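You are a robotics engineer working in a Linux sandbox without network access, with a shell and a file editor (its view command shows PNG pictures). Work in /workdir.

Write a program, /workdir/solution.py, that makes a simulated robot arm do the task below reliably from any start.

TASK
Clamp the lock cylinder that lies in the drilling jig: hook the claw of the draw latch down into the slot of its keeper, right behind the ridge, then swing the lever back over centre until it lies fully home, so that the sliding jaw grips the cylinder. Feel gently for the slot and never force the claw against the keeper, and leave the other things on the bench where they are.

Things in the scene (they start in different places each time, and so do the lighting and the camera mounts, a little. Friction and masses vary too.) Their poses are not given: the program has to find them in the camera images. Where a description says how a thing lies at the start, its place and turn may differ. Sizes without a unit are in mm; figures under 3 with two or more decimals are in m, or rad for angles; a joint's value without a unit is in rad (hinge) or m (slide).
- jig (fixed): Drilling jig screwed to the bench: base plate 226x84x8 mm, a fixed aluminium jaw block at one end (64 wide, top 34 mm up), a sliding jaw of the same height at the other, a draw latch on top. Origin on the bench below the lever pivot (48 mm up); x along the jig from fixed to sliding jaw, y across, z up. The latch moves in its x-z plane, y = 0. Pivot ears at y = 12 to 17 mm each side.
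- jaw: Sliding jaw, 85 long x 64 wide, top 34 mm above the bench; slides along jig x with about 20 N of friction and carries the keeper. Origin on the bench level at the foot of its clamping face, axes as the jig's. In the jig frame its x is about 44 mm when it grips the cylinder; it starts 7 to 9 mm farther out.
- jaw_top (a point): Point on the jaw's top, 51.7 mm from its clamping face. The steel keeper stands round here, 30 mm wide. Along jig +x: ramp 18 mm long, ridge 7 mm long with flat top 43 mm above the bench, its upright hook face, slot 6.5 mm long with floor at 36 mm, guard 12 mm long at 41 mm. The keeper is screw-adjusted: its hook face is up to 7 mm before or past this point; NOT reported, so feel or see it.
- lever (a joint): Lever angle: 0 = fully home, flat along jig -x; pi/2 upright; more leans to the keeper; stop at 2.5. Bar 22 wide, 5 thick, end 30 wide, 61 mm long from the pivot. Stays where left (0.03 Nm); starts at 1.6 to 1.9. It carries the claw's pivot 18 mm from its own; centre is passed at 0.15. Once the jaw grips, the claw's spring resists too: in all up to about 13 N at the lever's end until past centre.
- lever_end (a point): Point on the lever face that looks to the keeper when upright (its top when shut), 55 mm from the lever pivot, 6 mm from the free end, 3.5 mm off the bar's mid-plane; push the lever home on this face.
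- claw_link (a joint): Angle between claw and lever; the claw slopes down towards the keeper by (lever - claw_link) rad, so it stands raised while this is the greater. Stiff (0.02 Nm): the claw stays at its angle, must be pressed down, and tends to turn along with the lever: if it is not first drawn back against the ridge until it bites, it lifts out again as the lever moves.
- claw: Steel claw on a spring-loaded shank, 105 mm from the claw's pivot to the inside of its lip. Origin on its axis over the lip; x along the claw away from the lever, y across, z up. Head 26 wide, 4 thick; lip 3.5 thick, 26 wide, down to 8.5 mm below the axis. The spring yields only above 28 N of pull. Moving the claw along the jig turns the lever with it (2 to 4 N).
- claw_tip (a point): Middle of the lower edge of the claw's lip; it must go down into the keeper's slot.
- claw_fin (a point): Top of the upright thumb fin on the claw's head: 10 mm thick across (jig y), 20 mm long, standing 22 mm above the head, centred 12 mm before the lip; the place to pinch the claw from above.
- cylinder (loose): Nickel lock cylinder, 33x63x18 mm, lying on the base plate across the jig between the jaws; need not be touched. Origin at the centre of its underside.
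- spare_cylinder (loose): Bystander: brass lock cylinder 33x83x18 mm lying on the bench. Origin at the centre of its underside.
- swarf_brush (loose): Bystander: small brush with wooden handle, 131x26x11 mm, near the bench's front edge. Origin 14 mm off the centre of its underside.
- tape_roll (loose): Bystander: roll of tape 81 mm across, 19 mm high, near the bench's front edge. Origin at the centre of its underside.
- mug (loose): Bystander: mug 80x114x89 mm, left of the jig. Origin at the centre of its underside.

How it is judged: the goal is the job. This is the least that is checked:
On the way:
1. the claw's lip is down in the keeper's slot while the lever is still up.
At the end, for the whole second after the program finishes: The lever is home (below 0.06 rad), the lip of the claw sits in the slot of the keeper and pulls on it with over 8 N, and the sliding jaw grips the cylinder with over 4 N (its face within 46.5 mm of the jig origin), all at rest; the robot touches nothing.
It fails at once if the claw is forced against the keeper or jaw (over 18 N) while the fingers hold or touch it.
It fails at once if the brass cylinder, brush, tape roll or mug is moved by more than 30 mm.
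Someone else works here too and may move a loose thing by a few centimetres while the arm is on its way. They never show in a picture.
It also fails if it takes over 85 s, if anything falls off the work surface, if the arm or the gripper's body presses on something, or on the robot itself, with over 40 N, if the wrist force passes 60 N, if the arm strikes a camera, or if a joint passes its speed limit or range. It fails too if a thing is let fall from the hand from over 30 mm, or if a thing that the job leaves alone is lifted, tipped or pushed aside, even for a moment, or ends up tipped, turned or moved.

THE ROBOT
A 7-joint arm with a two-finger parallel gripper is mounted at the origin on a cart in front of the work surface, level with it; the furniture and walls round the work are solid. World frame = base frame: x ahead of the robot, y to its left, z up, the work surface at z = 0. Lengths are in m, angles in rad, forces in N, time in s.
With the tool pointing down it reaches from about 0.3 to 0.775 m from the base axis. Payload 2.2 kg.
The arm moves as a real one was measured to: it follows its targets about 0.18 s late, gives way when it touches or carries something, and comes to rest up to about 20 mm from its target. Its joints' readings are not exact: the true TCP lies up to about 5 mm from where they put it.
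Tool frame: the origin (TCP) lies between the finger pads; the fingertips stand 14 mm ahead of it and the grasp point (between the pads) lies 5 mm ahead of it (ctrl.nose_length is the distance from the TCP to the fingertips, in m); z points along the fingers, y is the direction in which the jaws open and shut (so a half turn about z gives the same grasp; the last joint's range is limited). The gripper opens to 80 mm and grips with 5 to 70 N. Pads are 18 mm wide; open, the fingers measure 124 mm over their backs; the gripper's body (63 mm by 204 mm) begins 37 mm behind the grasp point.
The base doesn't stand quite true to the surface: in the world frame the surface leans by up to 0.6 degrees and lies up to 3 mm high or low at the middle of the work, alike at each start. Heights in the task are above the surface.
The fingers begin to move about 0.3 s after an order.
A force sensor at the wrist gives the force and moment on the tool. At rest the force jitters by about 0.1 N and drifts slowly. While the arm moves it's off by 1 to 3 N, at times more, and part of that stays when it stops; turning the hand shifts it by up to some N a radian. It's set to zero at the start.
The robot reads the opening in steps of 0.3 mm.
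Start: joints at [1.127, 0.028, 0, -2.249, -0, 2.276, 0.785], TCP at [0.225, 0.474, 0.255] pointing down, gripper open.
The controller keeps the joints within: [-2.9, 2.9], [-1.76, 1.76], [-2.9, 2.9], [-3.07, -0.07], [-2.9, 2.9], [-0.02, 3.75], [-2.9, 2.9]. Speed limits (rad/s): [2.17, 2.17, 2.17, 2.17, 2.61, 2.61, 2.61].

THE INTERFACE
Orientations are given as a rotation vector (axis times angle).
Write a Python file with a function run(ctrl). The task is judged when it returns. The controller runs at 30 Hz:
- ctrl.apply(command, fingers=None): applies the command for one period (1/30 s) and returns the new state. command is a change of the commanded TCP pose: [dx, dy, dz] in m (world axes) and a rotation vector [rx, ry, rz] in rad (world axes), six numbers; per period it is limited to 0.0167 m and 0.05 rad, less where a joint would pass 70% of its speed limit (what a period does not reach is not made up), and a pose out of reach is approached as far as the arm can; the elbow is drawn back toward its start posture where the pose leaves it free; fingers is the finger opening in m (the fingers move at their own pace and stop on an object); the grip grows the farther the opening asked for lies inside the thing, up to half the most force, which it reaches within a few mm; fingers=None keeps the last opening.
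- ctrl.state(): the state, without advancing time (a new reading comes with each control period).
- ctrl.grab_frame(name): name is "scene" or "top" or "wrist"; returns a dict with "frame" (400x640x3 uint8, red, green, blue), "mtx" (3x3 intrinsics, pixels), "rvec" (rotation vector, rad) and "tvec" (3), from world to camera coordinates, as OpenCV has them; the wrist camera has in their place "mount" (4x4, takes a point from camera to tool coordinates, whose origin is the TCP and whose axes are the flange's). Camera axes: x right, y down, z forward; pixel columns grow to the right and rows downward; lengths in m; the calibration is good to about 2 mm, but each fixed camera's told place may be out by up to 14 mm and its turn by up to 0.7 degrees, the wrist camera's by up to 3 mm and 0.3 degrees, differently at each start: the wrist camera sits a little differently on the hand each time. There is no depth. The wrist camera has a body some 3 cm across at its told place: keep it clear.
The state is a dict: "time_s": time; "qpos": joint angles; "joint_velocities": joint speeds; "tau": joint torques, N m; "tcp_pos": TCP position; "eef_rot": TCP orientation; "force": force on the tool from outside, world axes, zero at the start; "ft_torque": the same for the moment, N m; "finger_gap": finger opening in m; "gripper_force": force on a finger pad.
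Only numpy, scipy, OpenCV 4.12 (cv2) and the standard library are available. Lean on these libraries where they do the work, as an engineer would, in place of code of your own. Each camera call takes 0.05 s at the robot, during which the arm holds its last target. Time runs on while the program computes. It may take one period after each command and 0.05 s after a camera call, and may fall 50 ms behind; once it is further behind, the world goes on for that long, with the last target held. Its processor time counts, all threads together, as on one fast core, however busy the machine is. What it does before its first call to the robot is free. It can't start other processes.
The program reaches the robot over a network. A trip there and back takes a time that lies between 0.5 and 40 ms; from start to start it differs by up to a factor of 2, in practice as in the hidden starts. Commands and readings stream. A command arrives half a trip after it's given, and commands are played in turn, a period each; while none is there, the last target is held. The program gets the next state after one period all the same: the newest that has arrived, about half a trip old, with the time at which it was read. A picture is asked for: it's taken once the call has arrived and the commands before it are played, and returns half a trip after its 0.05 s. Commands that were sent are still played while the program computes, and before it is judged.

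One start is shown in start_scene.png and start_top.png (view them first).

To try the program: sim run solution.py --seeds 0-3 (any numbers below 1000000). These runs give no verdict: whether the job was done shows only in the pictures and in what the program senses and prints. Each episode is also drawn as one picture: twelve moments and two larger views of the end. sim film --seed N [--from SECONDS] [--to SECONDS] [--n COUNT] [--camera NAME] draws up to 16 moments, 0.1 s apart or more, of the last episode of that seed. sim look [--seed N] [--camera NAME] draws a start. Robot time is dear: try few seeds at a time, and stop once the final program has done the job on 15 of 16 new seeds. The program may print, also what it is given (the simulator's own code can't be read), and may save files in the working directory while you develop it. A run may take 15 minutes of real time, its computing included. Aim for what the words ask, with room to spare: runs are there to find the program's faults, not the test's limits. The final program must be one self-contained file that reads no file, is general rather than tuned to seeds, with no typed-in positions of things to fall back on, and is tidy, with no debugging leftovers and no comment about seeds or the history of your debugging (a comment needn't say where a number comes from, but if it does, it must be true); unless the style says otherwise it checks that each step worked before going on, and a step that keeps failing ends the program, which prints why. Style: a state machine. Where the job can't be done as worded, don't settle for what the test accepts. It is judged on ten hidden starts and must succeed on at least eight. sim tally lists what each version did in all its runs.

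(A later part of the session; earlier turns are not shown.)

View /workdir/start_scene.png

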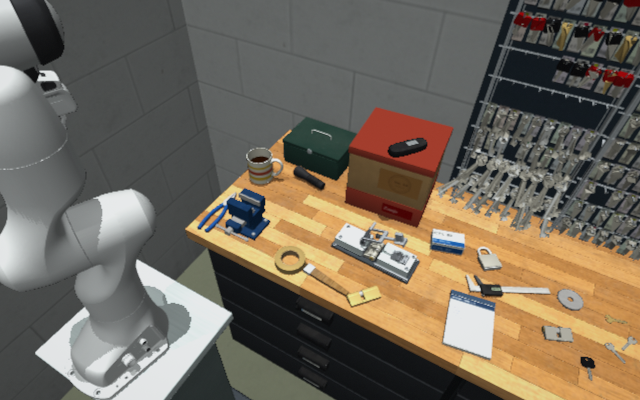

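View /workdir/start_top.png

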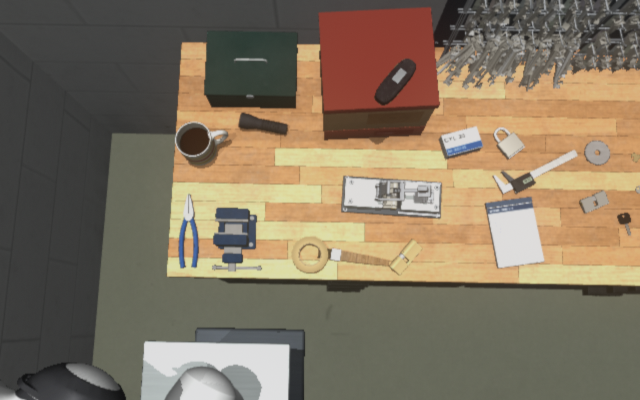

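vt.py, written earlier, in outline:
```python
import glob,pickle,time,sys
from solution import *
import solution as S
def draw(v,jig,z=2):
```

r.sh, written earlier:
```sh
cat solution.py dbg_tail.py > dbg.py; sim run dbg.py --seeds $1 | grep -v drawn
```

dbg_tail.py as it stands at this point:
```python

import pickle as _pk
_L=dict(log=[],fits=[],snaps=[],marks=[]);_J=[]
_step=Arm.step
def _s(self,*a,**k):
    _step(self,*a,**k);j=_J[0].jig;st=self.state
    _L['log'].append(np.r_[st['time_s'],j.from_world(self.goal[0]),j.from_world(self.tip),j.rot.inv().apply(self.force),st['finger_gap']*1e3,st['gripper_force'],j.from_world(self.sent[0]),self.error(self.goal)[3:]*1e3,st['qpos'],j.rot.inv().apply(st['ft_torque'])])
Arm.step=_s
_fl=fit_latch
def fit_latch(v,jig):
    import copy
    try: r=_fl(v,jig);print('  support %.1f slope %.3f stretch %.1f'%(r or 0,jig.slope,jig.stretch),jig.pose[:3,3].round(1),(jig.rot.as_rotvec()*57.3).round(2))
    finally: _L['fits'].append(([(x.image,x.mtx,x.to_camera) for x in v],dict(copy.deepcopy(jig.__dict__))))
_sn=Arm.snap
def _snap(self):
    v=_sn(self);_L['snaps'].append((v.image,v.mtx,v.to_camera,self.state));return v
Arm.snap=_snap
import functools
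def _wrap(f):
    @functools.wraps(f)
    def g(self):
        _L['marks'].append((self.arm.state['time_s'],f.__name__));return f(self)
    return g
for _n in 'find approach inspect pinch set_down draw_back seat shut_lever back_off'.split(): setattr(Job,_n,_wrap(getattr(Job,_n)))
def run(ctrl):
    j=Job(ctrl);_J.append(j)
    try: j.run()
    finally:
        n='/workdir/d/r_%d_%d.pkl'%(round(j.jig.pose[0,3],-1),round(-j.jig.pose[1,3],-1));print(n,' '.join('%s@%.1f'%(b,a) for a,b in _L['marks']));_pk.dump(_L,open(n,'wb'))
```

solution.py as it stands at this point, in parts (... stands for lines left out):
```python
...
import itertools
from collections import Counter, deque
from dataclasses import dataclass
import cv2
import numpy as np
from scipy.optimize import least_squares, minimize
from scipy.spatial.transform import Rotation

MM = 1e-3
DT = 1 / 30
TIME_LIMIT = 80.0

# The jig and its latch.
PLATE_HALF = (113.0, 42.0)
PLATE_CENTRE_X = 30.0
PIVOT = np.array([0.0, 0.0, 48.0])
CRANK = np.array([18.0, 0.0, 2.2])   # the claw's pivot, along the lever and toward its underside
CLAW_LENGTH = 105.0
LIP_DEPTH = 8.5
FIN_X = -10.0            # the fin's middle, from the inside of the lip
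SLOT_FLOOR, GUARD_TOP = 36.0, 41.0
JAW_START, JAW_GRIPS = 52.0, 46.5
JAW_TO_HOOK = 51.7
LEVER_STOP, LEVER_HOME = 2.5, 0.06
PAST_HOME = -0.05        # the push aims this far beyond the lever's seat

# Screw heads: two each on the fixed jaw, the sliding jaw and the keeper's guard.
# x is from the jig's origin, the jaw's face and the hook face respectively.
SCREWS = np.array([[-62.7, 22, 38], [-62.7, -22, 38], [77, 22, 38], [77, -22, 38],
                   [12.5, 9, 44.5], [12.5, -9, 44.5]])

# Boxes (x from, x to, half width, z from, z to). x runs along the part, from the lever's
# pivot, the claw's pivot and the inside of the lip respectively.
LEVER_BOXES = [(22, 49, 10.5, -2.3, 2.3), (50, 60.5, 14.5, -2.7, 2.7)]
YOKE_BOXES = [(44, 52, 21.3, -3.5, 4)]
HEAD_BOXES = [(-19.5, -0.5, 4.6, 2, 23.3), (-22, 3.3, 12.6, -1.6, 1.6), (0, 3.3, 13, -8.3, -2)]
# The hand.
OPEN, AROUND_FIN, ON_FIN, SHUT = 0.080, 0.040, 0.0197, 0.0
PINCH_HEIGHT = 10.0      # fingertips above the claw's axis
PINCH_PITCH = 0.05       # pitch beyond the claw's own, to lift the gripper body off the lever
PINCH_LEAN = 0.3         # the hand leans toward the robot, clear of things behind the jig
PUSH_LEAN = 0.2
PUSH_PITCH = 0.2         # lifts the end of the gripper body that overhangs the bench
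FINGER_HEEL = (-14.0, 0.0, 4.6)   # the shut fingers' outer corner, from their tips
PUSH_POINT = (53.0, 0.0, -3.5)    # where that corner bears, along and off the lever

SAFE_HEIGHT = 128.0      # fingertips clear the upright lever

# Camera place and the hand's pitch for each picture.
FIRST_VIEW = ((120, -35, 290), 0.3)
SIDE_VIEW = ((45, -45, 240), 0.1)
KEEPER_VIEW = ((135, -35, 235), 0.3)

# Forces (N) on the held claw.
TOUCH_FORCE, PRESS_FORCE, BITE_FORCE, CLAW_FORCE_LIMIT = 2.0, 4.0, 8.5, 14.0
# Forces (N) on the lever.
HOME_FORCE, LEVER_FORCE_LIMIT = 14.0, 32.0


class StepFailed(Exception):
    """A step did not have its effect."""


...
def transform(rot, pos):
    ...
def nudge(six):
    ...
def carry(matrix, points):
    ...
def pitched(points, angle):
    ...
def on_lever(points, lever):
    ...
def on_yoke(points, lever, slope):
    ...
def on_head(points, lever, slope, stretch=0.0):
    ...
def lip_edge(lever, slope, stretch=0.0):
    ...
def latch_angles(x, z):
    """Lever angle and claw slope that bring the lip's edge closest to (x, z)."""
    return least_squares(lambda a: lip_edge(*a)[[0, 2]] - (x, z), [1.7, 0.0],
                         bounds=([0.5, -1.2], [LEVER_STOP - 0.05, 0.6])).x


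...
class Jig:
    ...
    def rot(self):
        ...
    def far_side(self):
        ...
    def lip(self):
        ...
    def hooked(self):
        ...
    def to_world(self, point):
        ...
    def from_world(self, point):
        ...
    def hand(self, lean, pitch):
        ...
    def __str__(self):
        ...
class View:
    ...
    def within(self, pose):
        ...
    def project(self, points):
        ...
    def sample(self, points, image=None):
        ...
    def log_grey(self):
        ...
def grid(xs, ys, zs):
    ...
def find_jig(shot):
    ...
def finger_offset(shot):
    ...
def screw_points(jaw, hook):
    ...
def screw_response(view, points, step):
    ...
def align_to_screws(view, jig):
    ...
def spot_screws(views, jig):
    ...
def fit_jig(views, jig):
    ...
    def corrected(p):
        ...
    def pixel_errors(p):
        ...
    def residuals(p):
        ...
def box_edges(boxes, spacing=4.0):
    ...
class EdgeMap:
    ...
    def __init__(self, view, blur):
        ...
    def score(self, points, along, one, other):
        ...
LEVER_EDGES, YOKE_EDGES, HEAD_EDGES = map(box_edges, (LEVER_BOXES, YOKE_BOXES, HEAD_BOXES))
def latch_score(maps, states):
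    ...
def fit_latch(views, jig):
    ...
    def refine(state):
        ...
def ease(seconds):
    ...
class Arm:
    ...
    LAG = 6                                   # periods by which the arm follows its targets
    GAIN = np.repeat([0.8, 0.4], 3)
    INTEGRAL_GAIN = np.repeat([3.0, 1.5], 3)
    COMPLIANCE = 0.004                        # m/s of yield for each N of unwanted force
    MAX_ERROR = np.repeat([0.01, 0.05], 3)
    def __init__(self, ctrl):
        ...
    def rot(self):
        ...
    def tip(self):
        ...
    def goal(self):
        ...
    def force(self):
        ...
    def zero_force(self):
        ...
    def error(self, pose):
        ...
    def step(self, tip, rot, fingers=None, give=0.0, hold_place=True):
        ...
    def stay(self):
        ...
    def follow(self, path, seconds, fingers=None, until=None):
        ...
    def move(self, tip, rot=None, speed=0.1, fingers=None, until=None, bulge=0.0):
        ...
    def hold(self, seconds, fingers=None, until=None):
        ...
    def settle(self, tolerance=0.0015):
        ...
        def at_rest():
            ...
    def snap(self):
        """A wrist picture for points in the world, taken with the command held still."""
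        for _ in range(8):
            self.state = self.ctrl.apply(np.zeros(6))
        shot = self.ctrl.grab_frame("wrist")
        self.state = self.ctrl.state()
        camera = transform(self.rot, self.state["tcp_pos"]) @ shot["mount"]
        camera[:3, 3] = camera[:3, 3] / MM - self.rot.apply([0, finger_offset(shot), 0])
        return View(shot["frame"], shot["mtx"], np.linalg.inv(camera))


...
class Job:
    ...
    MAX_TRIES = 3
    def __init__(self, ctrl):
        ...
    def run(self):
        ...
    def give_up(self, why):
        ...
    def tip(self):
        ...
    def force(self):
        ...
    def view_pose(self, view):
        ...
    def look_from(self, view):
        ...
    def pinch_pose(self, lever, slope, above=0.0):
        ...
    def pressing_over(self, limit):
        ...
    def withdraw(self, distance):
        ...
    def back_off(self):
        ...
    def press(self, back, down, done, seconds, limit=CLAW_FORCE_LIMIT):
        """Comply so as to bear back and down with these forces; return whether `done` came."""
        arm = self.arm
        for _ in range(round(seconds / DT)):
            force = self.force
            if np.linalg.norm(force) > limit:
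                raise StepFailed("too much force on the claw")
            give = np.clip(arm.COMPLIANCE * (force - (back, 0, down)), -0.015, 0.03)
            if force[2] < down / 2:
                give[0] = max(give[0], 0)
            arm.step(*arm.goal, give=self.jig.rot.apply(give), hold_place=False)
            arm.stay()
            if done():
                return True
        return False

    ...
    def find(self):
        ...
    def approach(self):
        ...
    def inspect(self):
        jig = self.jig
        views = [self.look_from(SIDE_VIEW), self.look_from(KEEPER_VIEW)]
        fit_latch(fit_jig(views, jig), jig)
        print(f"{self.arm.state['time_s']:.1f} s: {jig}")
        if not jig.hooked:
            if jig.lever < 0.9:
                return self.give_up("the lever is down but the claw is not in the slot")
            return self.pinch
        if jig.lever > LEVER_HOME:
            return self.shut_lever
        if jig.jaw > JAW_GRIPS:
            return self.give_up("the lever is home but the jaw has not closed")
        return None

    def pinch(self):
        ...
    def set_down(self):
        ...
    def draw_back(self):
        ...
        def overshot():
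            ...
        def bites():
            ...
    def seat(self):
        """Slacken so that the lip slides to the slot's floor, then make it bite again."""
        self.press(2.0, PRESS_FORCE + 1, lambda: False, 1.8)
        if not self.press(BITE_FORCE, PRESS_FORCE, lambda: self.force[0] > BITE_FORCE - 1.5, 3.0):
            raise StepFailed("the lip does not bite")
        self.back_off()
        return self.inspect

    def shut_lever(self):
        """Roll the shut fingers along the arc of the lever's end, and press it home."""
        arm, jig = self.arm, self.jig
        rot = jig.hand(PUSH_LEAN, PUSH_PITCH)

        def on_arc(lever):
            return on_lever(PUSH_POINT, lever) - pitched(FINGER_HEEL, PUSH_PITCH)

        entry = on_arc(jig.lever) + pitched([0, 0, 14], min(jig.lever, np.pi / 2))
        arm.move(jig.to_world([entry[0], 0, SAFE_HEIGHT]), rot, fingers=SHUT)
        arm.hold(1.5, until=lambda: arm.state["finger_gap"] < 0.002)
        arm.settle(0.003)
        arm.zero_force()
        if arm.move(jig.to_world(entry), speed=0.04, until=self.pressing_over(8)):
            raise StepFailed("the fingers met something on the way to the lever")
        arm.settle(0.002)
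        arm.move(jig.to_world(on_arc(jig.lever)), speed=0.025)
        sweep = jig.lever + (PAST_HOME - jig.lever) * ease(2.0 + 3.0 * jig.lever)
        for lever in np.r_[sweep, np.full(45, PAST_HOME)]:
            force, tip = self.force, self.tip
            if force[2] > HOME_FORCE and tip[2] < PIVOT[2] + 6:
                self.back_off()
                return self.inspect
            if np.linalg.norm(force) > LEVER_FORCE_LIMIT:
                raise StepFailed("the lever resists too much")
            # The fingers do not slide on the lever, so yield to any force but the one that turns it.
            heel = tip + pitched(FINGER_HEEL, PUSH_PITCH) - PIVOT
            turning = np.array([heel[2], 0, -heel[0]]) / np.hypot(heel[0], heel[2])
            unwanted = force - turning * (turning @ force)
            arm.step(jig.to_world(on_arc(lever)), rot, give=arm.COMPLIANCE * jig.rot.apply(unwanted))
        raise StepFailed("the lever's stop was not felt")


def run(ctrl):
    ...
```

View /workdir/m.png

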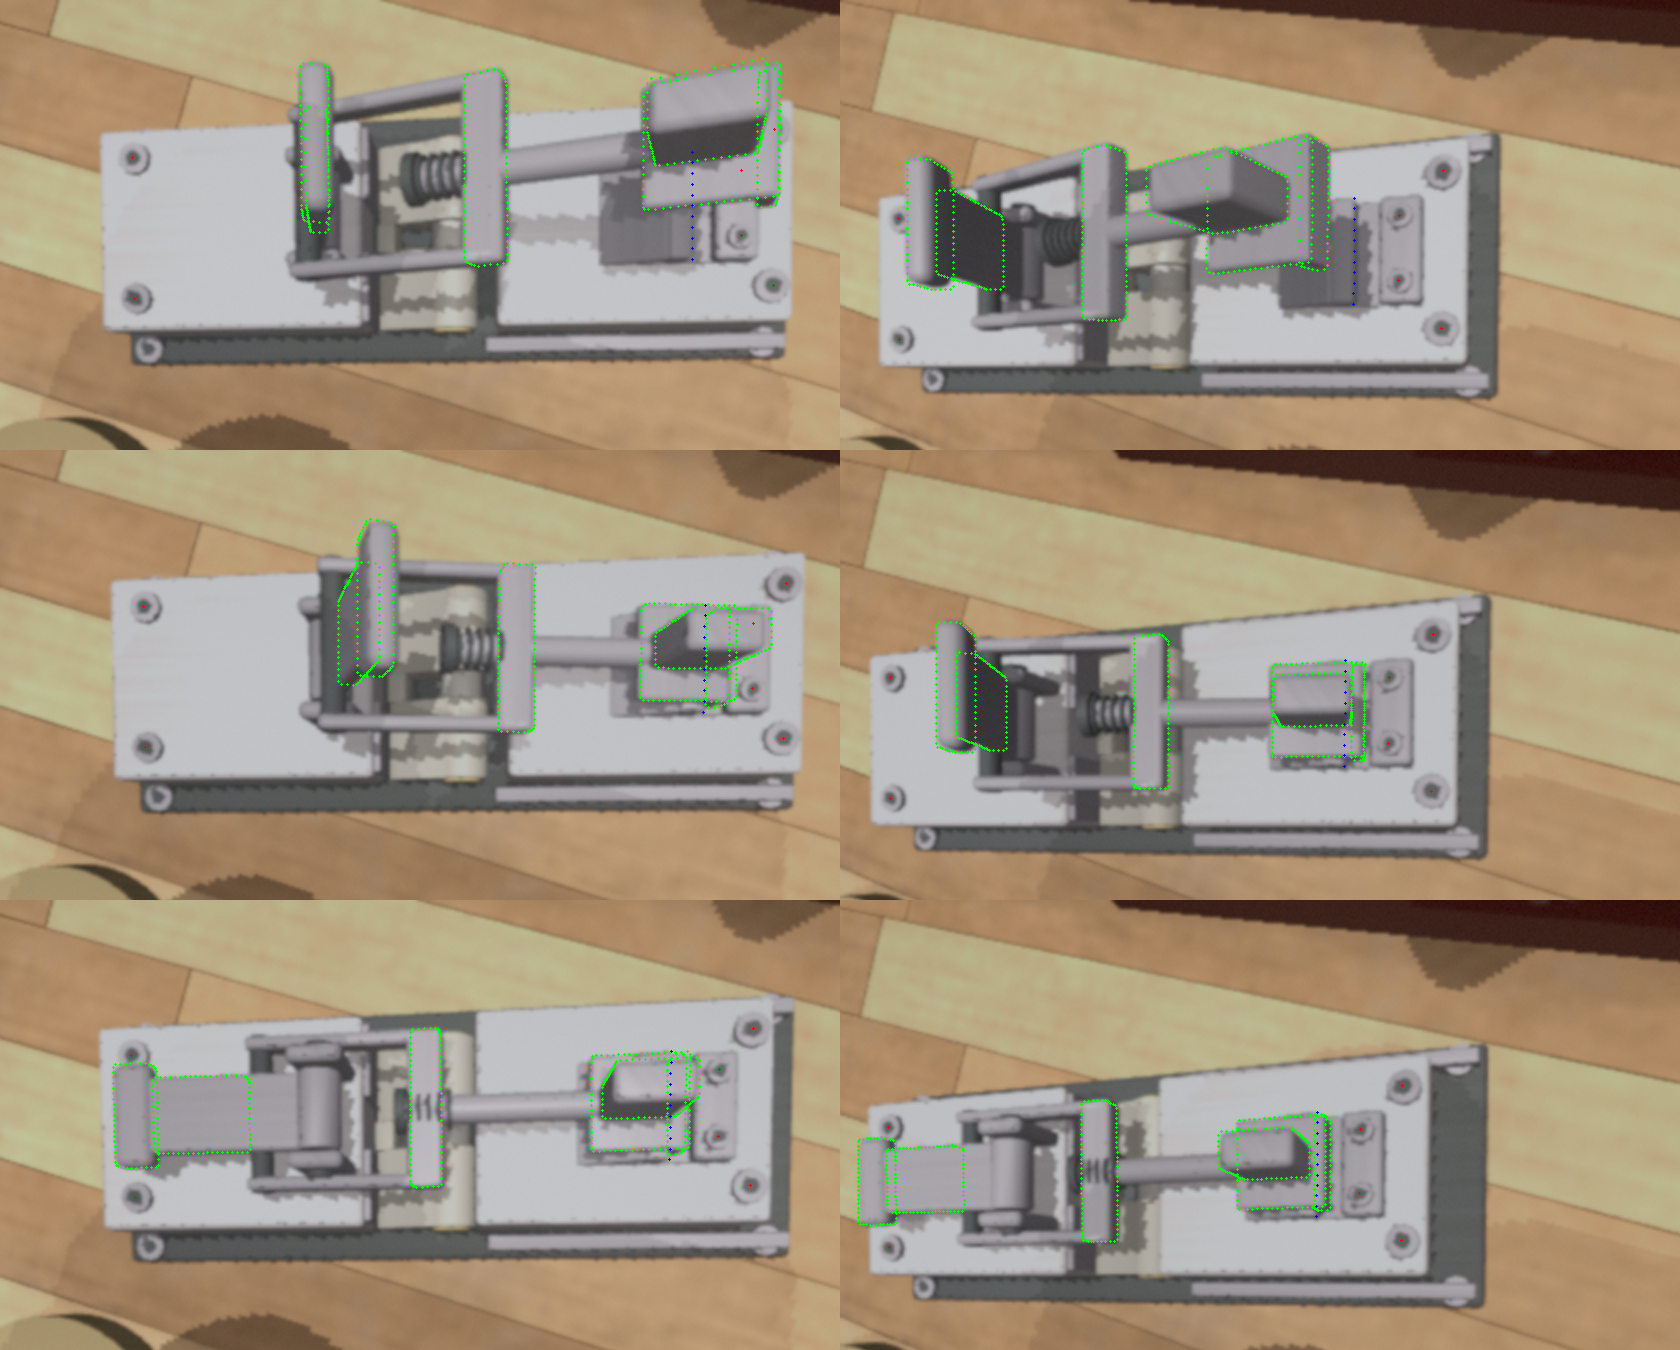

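```bash
cd /workdir; cat > mf2.py <<'E'
from vt import *
L=pickle.load(open('d/r_510_250.pkl','rb'));log=np.array(L['log'])
for t in(20.5,25.9,41.6,44.3,45.6,46.5,48.6,49.1,50.0):
    l=log[np.argmin(abs(log[:,0]-t))];print(t,l[4:7],l[7:10],l[-3:]*1e3)
D=[([View(*v) for v in vs],Jig(**j)) for vs,j in L['fits']]
_,D0=pickle.load(open('d/mf.pkl','rb'));D+=[(w,j) for j,w in D0[:5]]
for w,j in D[3:]:fit_latch(w,j)
for dz in(-1,0,1,2,3,4):
  for dx in(-1,-.5,0,.5,1):
    t=0;o=[]
    for w,j in D:
        M=[EdgeMap(v.within(nudge([dx,0,dz,0,0,0])),.7) for v in w];s0=np.array([j.lever,j.slope+dz*.007,j.stretch]);n=3 if j.stretch else 2
        r=minimize(lambda s:-latch_score(M,np.r_[s,0][:3])[0],s0[:n],method='Nelder-Mead',options=dict(initial_simplex=s0[:n]+np.vstack([np.zeros(3),np.diag([.03,.01,.7])])[:n+1,:n],maxfev=70));t-=r.fun;o.append(np.r_[r.x[0],lip_edge(*r.x)[[0,2]]+[dx,0]])
    print(dz,dx,round(t,1),o[1],o[2])
E
OMP_NUM_THREADS=1 python3 mf2.py
```

```text
20.5 [101.11   0.15  68.64] [-2.59 -0.27 -2.92] [-664.01   82.    182.5 ]
25.9 [96.36 -0.68 59.24] [6.78 0.54 2.81] [ -133.77 -1602.68  -399.38]
41.6 [49.07 -0.39 88.94] [ 0.14  0.21 -0.14] [-264.84 -275.    -18.25]
44.3 [24.67  0.89 93.21] [ 6.87  0.16 -2.03] [ -301.03 -1640.91  -249.38]
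45.6 [ 3.86  0.74 94.  ] [10.95  0.13  0.78] [ -267.54 -2451.65  -434.9 ]
46.5 [-16.3    0.51  85.06] [8.92 1.11 1.4 ] [  -12.32 -2026.08  -412.38]
48.6 [-39.45   0.58  57.11] [-1.6  -2.5   7.86] [-622.56  431.7   191.11]
49.1 [-39.88   0.55  56.47] [ 0.52 -2.33 14.78] [-238.16   51.22   62.73]
50.0 [-40.46   0.31  55.43] [ 3.66 -2.   30.02] [ 537.42 -218.55 -108.7 ]
-1 -1 336.9 [  1.95 106.22  41.39] [ 0.03 98.13 39.89]
-1 -0.5 354.1 [  1.94 106.66  41.93] [ 0.05 98.07 40.19]
-1 0 366.8 [  1.93 106.83  41.54] [ 0.06 98.12 40.5 ]
-1 0.5 371.3 [  1.91 106.96  41.24] [ 0.07 98.11 41.47]
-1 1 369.5 [  1.84 106.23  41.55] [ 0.09 98.29 42.08]
0 -1 360.4 [  1.96 106.14  40.47] [ 0.01 98.04 39.11]
0 -0.5 376.7 [  1.95 106.35  40.16] [ 0.03 98.03 39.09]
0 0 384.4 [  1.94 106.58  39.87] [ 0.04 98.05 39.6 ]
0 0.5 380.8 [  1.93 106.93  40.16] [ 0.05 98.04 39.99]
0 1 368.8 [  1.85 105.87  40.  ] [ 0.06 98.04 40.75]
1 -1 373.4 [  1.97 105.97  38.98] [ 0.08 97.83 38.57]
1 -0.5 385.8 [  1.96 106.27  39.02] [ 0.01 97.92 37.96]
1 0 383.2 [  1.95 106.46  38.88] [ 0.02 97.92 38.25]
1 0.5 368.7 [  1.93 106.57  38.66] [ 0.03 98.03 38.94]
1 1 347.9 [  1.85 105.69  39.03] [ 0.04 98.01 39.51]
2 -1 373.8 [  1.98 105.85  38.03] [ 0.06 97.8  38.05]
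2 -0.5 375.0 [  1.97 106.19  38.01] [-0.01 97.84 37.03]
2 0 361.9 [  1.96 106.34  37.73] [ 0.   97.96 36.15]
2 0.5 342.0 [  1.92 106.18  37.68] [ 0.01 97.91 37.86]
2 1 329.6 [  1.9  106.18  37.58] [ 0.02 97.92 38.15]
3 -1 354.6 [  1.99 105.75  36.93] [ 0.04 97.74 37.14]
3 -0.5 346.7 [  1.98 105.98  36.82] [-0.03 97.86 36.71]
3 0 330.2 [  1.97 106.19  36.57] [-0.02 97.74 36.15]
3 0.5 324.1 [  1.92 105.97  36.72] [-0.01 97.78 36.66]
3 1 312.7 [  1.86 105.44  37.15] [-0.   97.78 36.83]
4 -1 326.6 [  2.   105.68  35.87] [ 0.01 97.61 35.81]
4 -0.5 317.1 [  1.99 105.81  35.69] [-0.05 97.75 35.71]
4 0 309.5 [  1.95 105.73  35.79] [ 0.03 97.55 35.42]
4 0.5 304.9 [  1.93 105.74  35.69] [-0.03 97.62 35.47]
4 1 294.1 [  1.88 105.45  35.84] [-0.02 97.72 36.15]
```

```bash
cd /workdir; cat > ed.py <<'E'
s=open('solution.py').read()
def rep(a,b):
    global s
    assert a in s,a
    s=s.replace(a,b)
def between(a,b,t):
    global s
    i=s.index(a);j=s.index(b,i);s=s[:i]+t+s[j:]
def save(): open('solution.py','w').write(s)
E
python3 - <<'E'
from ed import *
between("SCREWS = np","\n\n# Boxes",'''SCREWS = np.array([[-62, 22, 36.5], [-62, -22, 36.5], [77, 22, 36.5], [77, -22, 36.5],
                   [12.5, 9, 43], [12.5, -9, 43]])''')
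rep("(-14.0, 0.0, 4.6) ","(-12.0, 0.0, 0.0) ");rep("(53.0, 0.0, -3.5)","(52.0, 0.0, -3.5)")
rep("tip[2] < PIVOT[2] + 6","tip[2] < PIVOT[2] + 14")
rep("2.0, 4.0, 8.5, 14.0","1.5, 3.5, 8.0, 14.0");rep("14.0, 32.0","12.0, 30.0")
rep("LEVER_STOP - 0.05","LEVER_STOP - 0.15");rep("TIME_LIMIT = 80.0","TIME_LIMIT = 78.0        # no step is begun later than this (s)")
rep("-0.015, 0.03)","-0.02, 0.04)")
rep("        views = [self.look_from(SIDE_VIEW), self.look_from(KEEPER_VIEW)]\n","""        nearest_first = sorted((SIDE_VIEW, KEEPER_VIEW), key=lambda v: abs(v[0][0] - self.tip[0] - 30))
        views = [self.look_from(view) for view in nearest_first]
""")
rep("PRESS_FORCE + 1,","PRESS_FORCE + 1.5,")
rep("ease(2.0 + 3.0 * jig.lever)","ease(2.0 + 2.6 * jig.lever)")
rep("for _ in range(8):","for _ in range(6):")
save()
E
sh r.sh 0-3
```

```text
seed 0: ran (49.88 s, 1.61 s of it while the program computed)
  peaks (forces smoothed over 0.04 s; joint_speed as a share of its limit): {'wrist_N': 13.24, 'joint_speed': 0.59}
  printed:
      support 38.8 slope -0.468 stretch 0.0 [ 518.2 -261.8    1. ] [ 1.2000e-01 -7.0000e-02 -1.1032e+02]
    8.9 s: lever 1.77 rad, lip at x 99.0 z 105.8, hook face 98.3, jaw 54.7
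      support 46.9 slope 0.188 stretch 0.0 [ 517.8 -262.3    1.5] [  -0.16    0.35 -110.36]
    31.9 s: lever 1.49 rad, lip at x 98.0 z 37.8, hook face 97.7, jaw 53.9
      support 45.1 slope -0.003 stretch 2.3 [ 517.8 -262.3    1.7] [  -0.26    0.38 -110.35]
    48.2 s: lever -0.00 rad, lip at x 89.3 z 37.5, hook face 89.3, jaw 45.5
    done: the lever is home and the jaw grips the cylinder
    /workdir/d/r_520_260.pkl find@0.0 approach@0.0 inspect@5.4 pinch@8.9 set_down@16.0 draw_back@20.9 seat@22.8 back_off@25.4 inspect@28.4 shut_lever@31.9 back_off@42.6 inspect@44.7
seed 1: ran (54.6 s, 1.65 s of it while the program computed)
  peaks (forces smoothed over 0.04 s; joint_speed as a share of its limit): {'wrist_N': 13.32, 'joint_speed': 0.28}
  printed:
      support 43.8 slope -0.337 stretch 0.0 [ 5.101e+02 -3.179e+02  1.000e-01] [ -0.39   0.22 -86.06]
    10.4 s: lever 1.77 rad, lip at x 103.2 z 92.8, hook face 105.4, jaw 52.7
      support 40.1 slope 0.188 stretch 0.0 [ 5.101e+02 -3.183e+02  3.000e-01] [ -0.72   0.56 -86.08]
    35.3 s: lever 1.91 rad, lip at x 105.6 z 37.8, hook face 105.1, jaw 52.4
      support 42.2 slope -0.012 stretch 10.6 [ 510.2 -318.3    0.6] [ -0.7    0.4  -86.06]
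    52.9 s: lever -0.00 rad, lip at x 97.7 z 38.6, hook face 98.1, jaw 45.2
    done: the lever is home and the jaw grips the cylinder
    /workdir/d/r_510_320.pkl find@0.0 approach@0.0 inspect@6.9 pinch@10.4 set_down@17.2 draw_back@22.5 seat@25.7 back_off@28.6 inspect@31.7 shut_lever@35.3 back_off@47.6 inspect@49.4
seed 2: ran (53.44 s, 1.59 s of it while the program computed)
  peaks (forces smoothed over 0.04 s; joint_speed as a share of its limit): {'wrist_N': 13.52, 'joint_speed': 0.3}
  printed:
      support 55.9 slope -0.436 stretch 0.0 [ 472.2 -341.4   -1.2] [ -0.34   0.52 -83.87]
    10.1 s: lever 1.77 rad, lip at x 100.2 z 102.8, hook face 109.7, jaw 53.6
      support 40.1 slope 0.172 stretch -0.2 [ 472.1 -341.9   -0.6] [ -0.69   0.42 -84.07]
    34.2 s: lever 2.13 rad, lip at x 109.5 z 38.0, hook face 109.2, jaw 52.9
      support 45.6 slope -0.008 stretch 13.8 [ 4.722e+02 -3.421e+02 -1.000e-01] [ -0.67   0.38 -84.07]
    51.8 s: lever 0.00 rad, lip at x 100.9 z 38.3, hook face 101.3, jaw 45.0
    done: the lever is home and the jaw grips the cylinder
    /workdir/d/r_470_340.pkl find@0.0 approach@0.0 inspect@6.6 pinch@10.1 set_down@15.7 draw_back@21.5 seat@24.8 back_off@27.7 inspect@30.9 shut_lever@34.2 back_off@46.5 inspect@48.4
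seed 3: ran (53.23 s, 1.63 s of it while the program computed)
  peaks (forces smoothed over 0.04 s; joint_speed as a share of its limit): {'wrist_N': 12.98, 'joint_speed': 0.27}
  printed:
      support 48.9 slope -0.159 stretch 0.0 [ 463.9 -252.7    1.2] [-8.700e-01 -6.000e-02 -8.794e+01]
    9.2 s: lever 1.86 rad, lip at x 108.0 z 74.1, hook face 105.3, jaw 54.0
      support 43.7 slope 0.185 stretch 0.3 [ 464.  -252.9    1.6] [-8.100e-01  6.000e-02 -8.793e+01]
    34.3 s: lever 1.88 rad, lip at x 105.3 z 38.0, hook face 104.9, jaw 53.5
      support 44.1 slope -0.007 stretch 10.0 [ 464.2 -252.6    1.1] [ -0.68   0.19 -87.88]
    51.5 s: lever -0.01 rad, lip at x 97.0 z 37.9, hook face 97.4, jaw 46.1
    done: the lever is home and the jaw grips the cylinder
    /workdir/d/r_460_250.pkl find@0.0 approach@0.0 inspect@5.6 pinch@9.2 set_down@16.1 draw_back@21.5 seat@24.4 back_off@27.5 inspect@31.0 shut_lever@34.3 back_off@46.0 inspect@47.9
4 run
```

```bash
cd /workdir; python3 - <<'E'
from ed import *
rep("[77, 22, 36.5], [77, -22, 36.5]","[78, 22, 36.5], [78, -22, 36.5]");save()
E
sed -i 's/j.rot.inv().apply(st\[.ft_torque.\])\])/self.tip*1e3,st["eef_rot"],j.rot.inv().apply(st["ft_torque"])])/' dbg_tail.py
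sed -i 's/^def run(ctrl):/def run(ctrl):\n    np.set_printoptions(suppress=True)/' dbg_tail.py
ls -t pics | head -4; rm d/r_*; sh r.sh 5,7,10,15,16
cat > cl.py <<'E'
from vt import *
def dist(P,lo,hi): return np.linalg.norm(np.maximum(np.maximum(lo-P,P-hi),0),axis=-1).min()
g=np.stack(np.meshgrid(np.linspace(-31.5,31.5,8),np.linspace(-102,102,30),np.linspace(-110,-46,5)),-1).reshape(-1,3)
for n in sorted(glob.glob('d/r_*')):
    L=pickle.load(open(n,'rb'));log=np.array(L['log']);m={}
    for t,k in L['marks']:m.setdefault(k,t)
    dv=db=1e9
    for l in log[::3]:
        Rm=Rotation.from_rotvec(l[28:31]);P=l[25:28]+Rm.apply(g);c=l[25:28]+Rm.apply([70,8,-93])
        dv=min(dv,dist(P,np.array([360,-70,0]),np.array([445,10,107])))
        Q=Rotation.from_euler('z',-4,degrees=True).apply(np.vstack([P,c+[15,0,0]])-[614,-234,0]);db=min(db,dist(Q,np.array([0,-240,0]),np.array([200,0,220])))
    if 'shut_lever' not in m: print(n,'no lever');continue
    a=log[(log[:,0]>m['set_down'])&(log[:,0]<m['shut_lever']-4)];b=log[log[:,0]>m['shut_lever']]
    at=lambda t:log[np.argmin(abs(log[:,0]-t))]
    bo=[t for t,k in L['marks'] if k=='back_off']
    print(n,'vise %.0f box %.0f'%(dv,db),'clawF %.1f'%np.linalg.norm(a[:,7:10],axis=1).max(),'grip %.0f'%at(m['set_down'])[11],'touch->seat',at(bo[0])[4:7]-at(m['draw_back'])[4:7],'seatz %.1f'%at(bo[0])[6],'leverF %.1f'%np.linalg.norm(b[:,7:10],axis=1).max(),'home',at(bo[-1])[4:7],'q6 %.2f'%log[:,23].max())
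E
python3 cl.py
```

```bash
cd /workdir; cp $(ls -t pics/film_*_0.png | head -1) m2.png
```

View /workdir/m2.png

```text
film_14_3.png
film_14_2.png
film_14_1.png
film_14_0.png
seed 5: ran (53.01 s, 1.61 s of it while the program computed)
  peaks (forces smoothed over 0.04 s; joint_speed as a share of its limit): {'wrist_N': 13.58, 'joint_speed': 0.43}
  printed:
      support 47.7 slope -0.308 stretch 0.0 [ 510.4 -175.3   -0. ] [ -0.2    0.16 -91.07]
    8.5 s: lever 1.69 rad, lip at x 102.6 z 89.9, hook face 103.7, jaw 52.7
      support 49.3 slope 0.185 stretch 0.0 [ 510.3 -175.1   -0.1] [ -0.52   0.44 -91.1 ]
    33.5 s: lever 1.84 rad, lip at x 104.3 z 38.3, hook face 103.6, jaw 52.6
      support 49.1 slope -0.014 stretch 7.9 [ 510.3 -175.    -0.2] [ -0.46   0.33 -91.1 ]
    51.3 s: lever -0.01 rad, lip at x 95.1 z 38.7, hook face 95.6, jaw 44.5
    done: the lever is home and the jaw grips the cylinder
    /workdir/d/r_510_180.pkl find@0.0 approach@0.0 inspect@5.0 pinch@8.5 set_down@15.3 draw_back@20.6 seat@23.2 back_off@26.3 inspect@29.6 shut_lever@33.5 back_off@45.7 inspect@47.7
seed 7: ran (76.05 s, 2.07 s of it while the program computed)
  peaks (forces smoothed over 0.04 s; joint_speed as a share of its limit): {'wrist_N': 13.74, 'joint_speed': 0.33}
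  printed:
      support 54.8 slope -0.252 stretch 0.0 [ 539.6 -191.8   -1.3] [   0.11    0.43 -101.65]
    8.6 s: lever 1.84 rad, lip at x 106.4 z 83.9, hook face 101.7, jaw 40.6
      support 49.4 slope 0.159 stretch 0.0 [ 539.  -192.6    0.4] [  -0.37    0.09 -101.92]
    32.5 s: lever 1.61 rad, lip at x 100.8 z 41.0, hook face 100.9, jaw 52.5
      support 48.9 slope 0.181 stretch 0.2 [ 539.  -192.9    0.5] [  -0.39    0.1  -101.96]
    57.2 s: lever 1.64 rad, lip at x 101.0 z 38.8, hook face 100.8, jaw 52.3
      support 50.5 slope -0.017 stretch 6.0 [ 538.8 -192.9    0.8] [  -0.67    0.17 -101.98]
    74.3 s: lever -0.00 rad, lip at x 93.2 z 39.2, hook face 93.5, jaw 44.7
    done: the lever is home and the jaw grips the cylinder
    /workdir/d/r_540_190.pkl find@0.0 approach@0.0 inspect@5.0 pinch@8.6 set_down@15.5 draw_back@20.7 seat@22.5 back_off@25.7 inspect@28.6 pinch@32.5 set_down@39.5 draw_back@44.5 seat@47.1 back_off@49.9 inspect@53.0 shut_lever@57.2 back_off@68.7 inspect@70.8
seed 10: ran (55.58 s, 1.53 s of it while the program computed)
  peaks (forces smoothed over 0.04 s; joint_speed as a share of its limit): {'wrist_N': 14.08, 'joint_speed': 0.33}
  printed:
      support 48.7 slope -0.511 stretch 0.0 [ 525.3 -388.6   -1.2] [  -0.33    0.08 -105.06]
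    10.6 s: lever 1.73 rad, lip at x 96.4 z 110.1, hook face 102.5, jaw 53.2
      support 49.1 slope 0.192 stretch -0.3 [ 525.2 -388.7   -0.9] [  -0.59    0.54 -105.09]
    36.2 s: lever 1.76 rad, lip at x 102.3 z 37.7, hook face 102.1, jaw 52.7
      support 46.1 slope -0.008 stretch 6.5 [ 525.2 -388.6   -0.9] [  -0.61    0.41 -105.11]
    53.9 s: lever -0.01 rad, lip at x 93.6 z 38.1, hook face 93.9, jaw 44.4
    done: the lever is home and the jaw grips the cylinder
    /workdir/d/r_530_390.pkl find@0.0 approach@0.0 inspect@7.1 pinch@10.6 set_down@17.8 draw_back@23.0 seat@25.3 back_off@28.2 inspect@31.9 shut_lever@36.2 back_off@48.2 inspect@50.1
seed 15: ran (51.25 s, 1.61 s of it while the program computed)
  peaks (forces smoothed over 0.04 s; joint_speed as a share of its limit): {'wrist_N': 14.0, 'joint_speed': 0.4}
  printed:
      support 38.6 slope -0.540 stretch 0.0 [ 496.9 -244.     1.3] [ -0.5    0.41 -71.14]
    9.3 s: lever 1.64 rad, lip at x 93.5 z 112.8, hook face 103.0, jaw 51.9
      support 45.1 slope 0.181 stretch 0.0 [ 496.7 -244.5    1.6] [ -0.85   0.68 -71.15]
    33.2 s: lever 1.78 rad, lip at x 103.3 z 38.8, hook face 102.6, jaw 51.4
      support 43.0 slope -0.013 stretch 8.3 [ 496.8 -244.4    1.8] [ -0.87   0.69 -71.13]
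    49.5 s: lever -0.01 rad, lip at x 95.4 z 38.6, hook face 95.7, jaw 44.4
    done: the lever is home and the jaw grips the cylinder
    /workdir/d/r_500_240.pkl find@0.0 approach@0.0 inspect@6.0 pinch@9.3 set_down@15.3 draw_back@21.0 seat@23.8 back_off@26.7 inspect@29.9 shut_lever@33.2 back_off@44.3 inspect@46.2
seed 16: ran (75.43 s, 2.01 s of it while the program computed)
  peaks (forces smoothed over 0.04 s; joint_speed as a share of its limit): {'wrist_N': 13.24, 'joint_speed': 0.63}
  printed:
      support 50.2 slope -0.372 stretch 0.0 [ 478.  -210.9    1.7] [ -0.52   0.42 -92.72]
    8.6 s: lever 1.62 rad, lip at x 99.6 z 96.4, hook face 102.3, jaw 52.7
      support 46.9 slope 0.161 stretch 0.0 [ 478.3 -210.5    1.7] [ -0.32   0.41 -92.72]
    31.9 s: lever 1.71 rad, lip at x 102.6 z 40.9, hook face 102.3, jaw 52.7
      support 44.1 slope 0.188 stretch 0.6 [ 478.3 -210.5    1.8] [ -0.52   0.38 -92.74]
    56.8 s: lever 1.76 rad, lip at x 103.4 z 38.0, hook face 102.4, jaw 52.7
      support 42.6 slope -0.008 stretch 6.6 [ 478.1 -210.8    2. ] [ -0.68   0.47 -92.76]
    73.7 s: lever -0.01 rad, lip at x 93.7 z 38.0, hook face 94.0, jaw 44.3
    done: the lever is home and the jaw grips the cylinder
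    /workdir/d/r_480_210.pkl find@0.0 approach@0.0 inspect@5.2 pinch@8.6 set_down@15.5 draw_back@20.6 seat@22.3 back_off@25.4 inspect@28.5 pinch@31.9 set_down@38.9 draw_back@43.8 seat@47.3 back_off@50.2 inspect@53.5 shut_lever@56.8 back_off@68.1 inspect@70.1
5 run
d/r_480_210.pkl vise 7 box 69 clawF 9.1 grip 12 touch->seat [-8.11 -0.61 -1.6 ] seatz 58.1 leverF 13.1 home [-40.97  -0.14  51.7 ] q6 3.18
d/r_500_240.pkl vise 51 box 27 clawF 8.4 grip 12 touch->seat [-7.38 -0.16 -5.1 ] seatz 53.1 leverF 13.9 home [-40.83   0.38  51.62] q6 3.32
d/r_510_180.pkl vise 25 box 34 clawF 8.3 grip 13 touch->seat [-7.5  -0.46 -4.21] seatz 56.3 leverF 13.6 home [-40.7   -0.53  53.3 ] q6 3.13
d/r_530_390.pkl vise 184 box 31 clawF 7.8 grip 14 touch->seat [-6.47 -0.83 -5.7 ] seatz 54.3 leverF 14.0 home [-40.24   0.35  54.17] q6 3.03
d/r_540_190.pkl vise 72 box 15 clawF 8.8 grip 16 touch->seat [-7.3  -0.92 -0.87] seatz 59.6 leverF 13.5 home [-40.57  -1.45  52.65] q6 3.05
```

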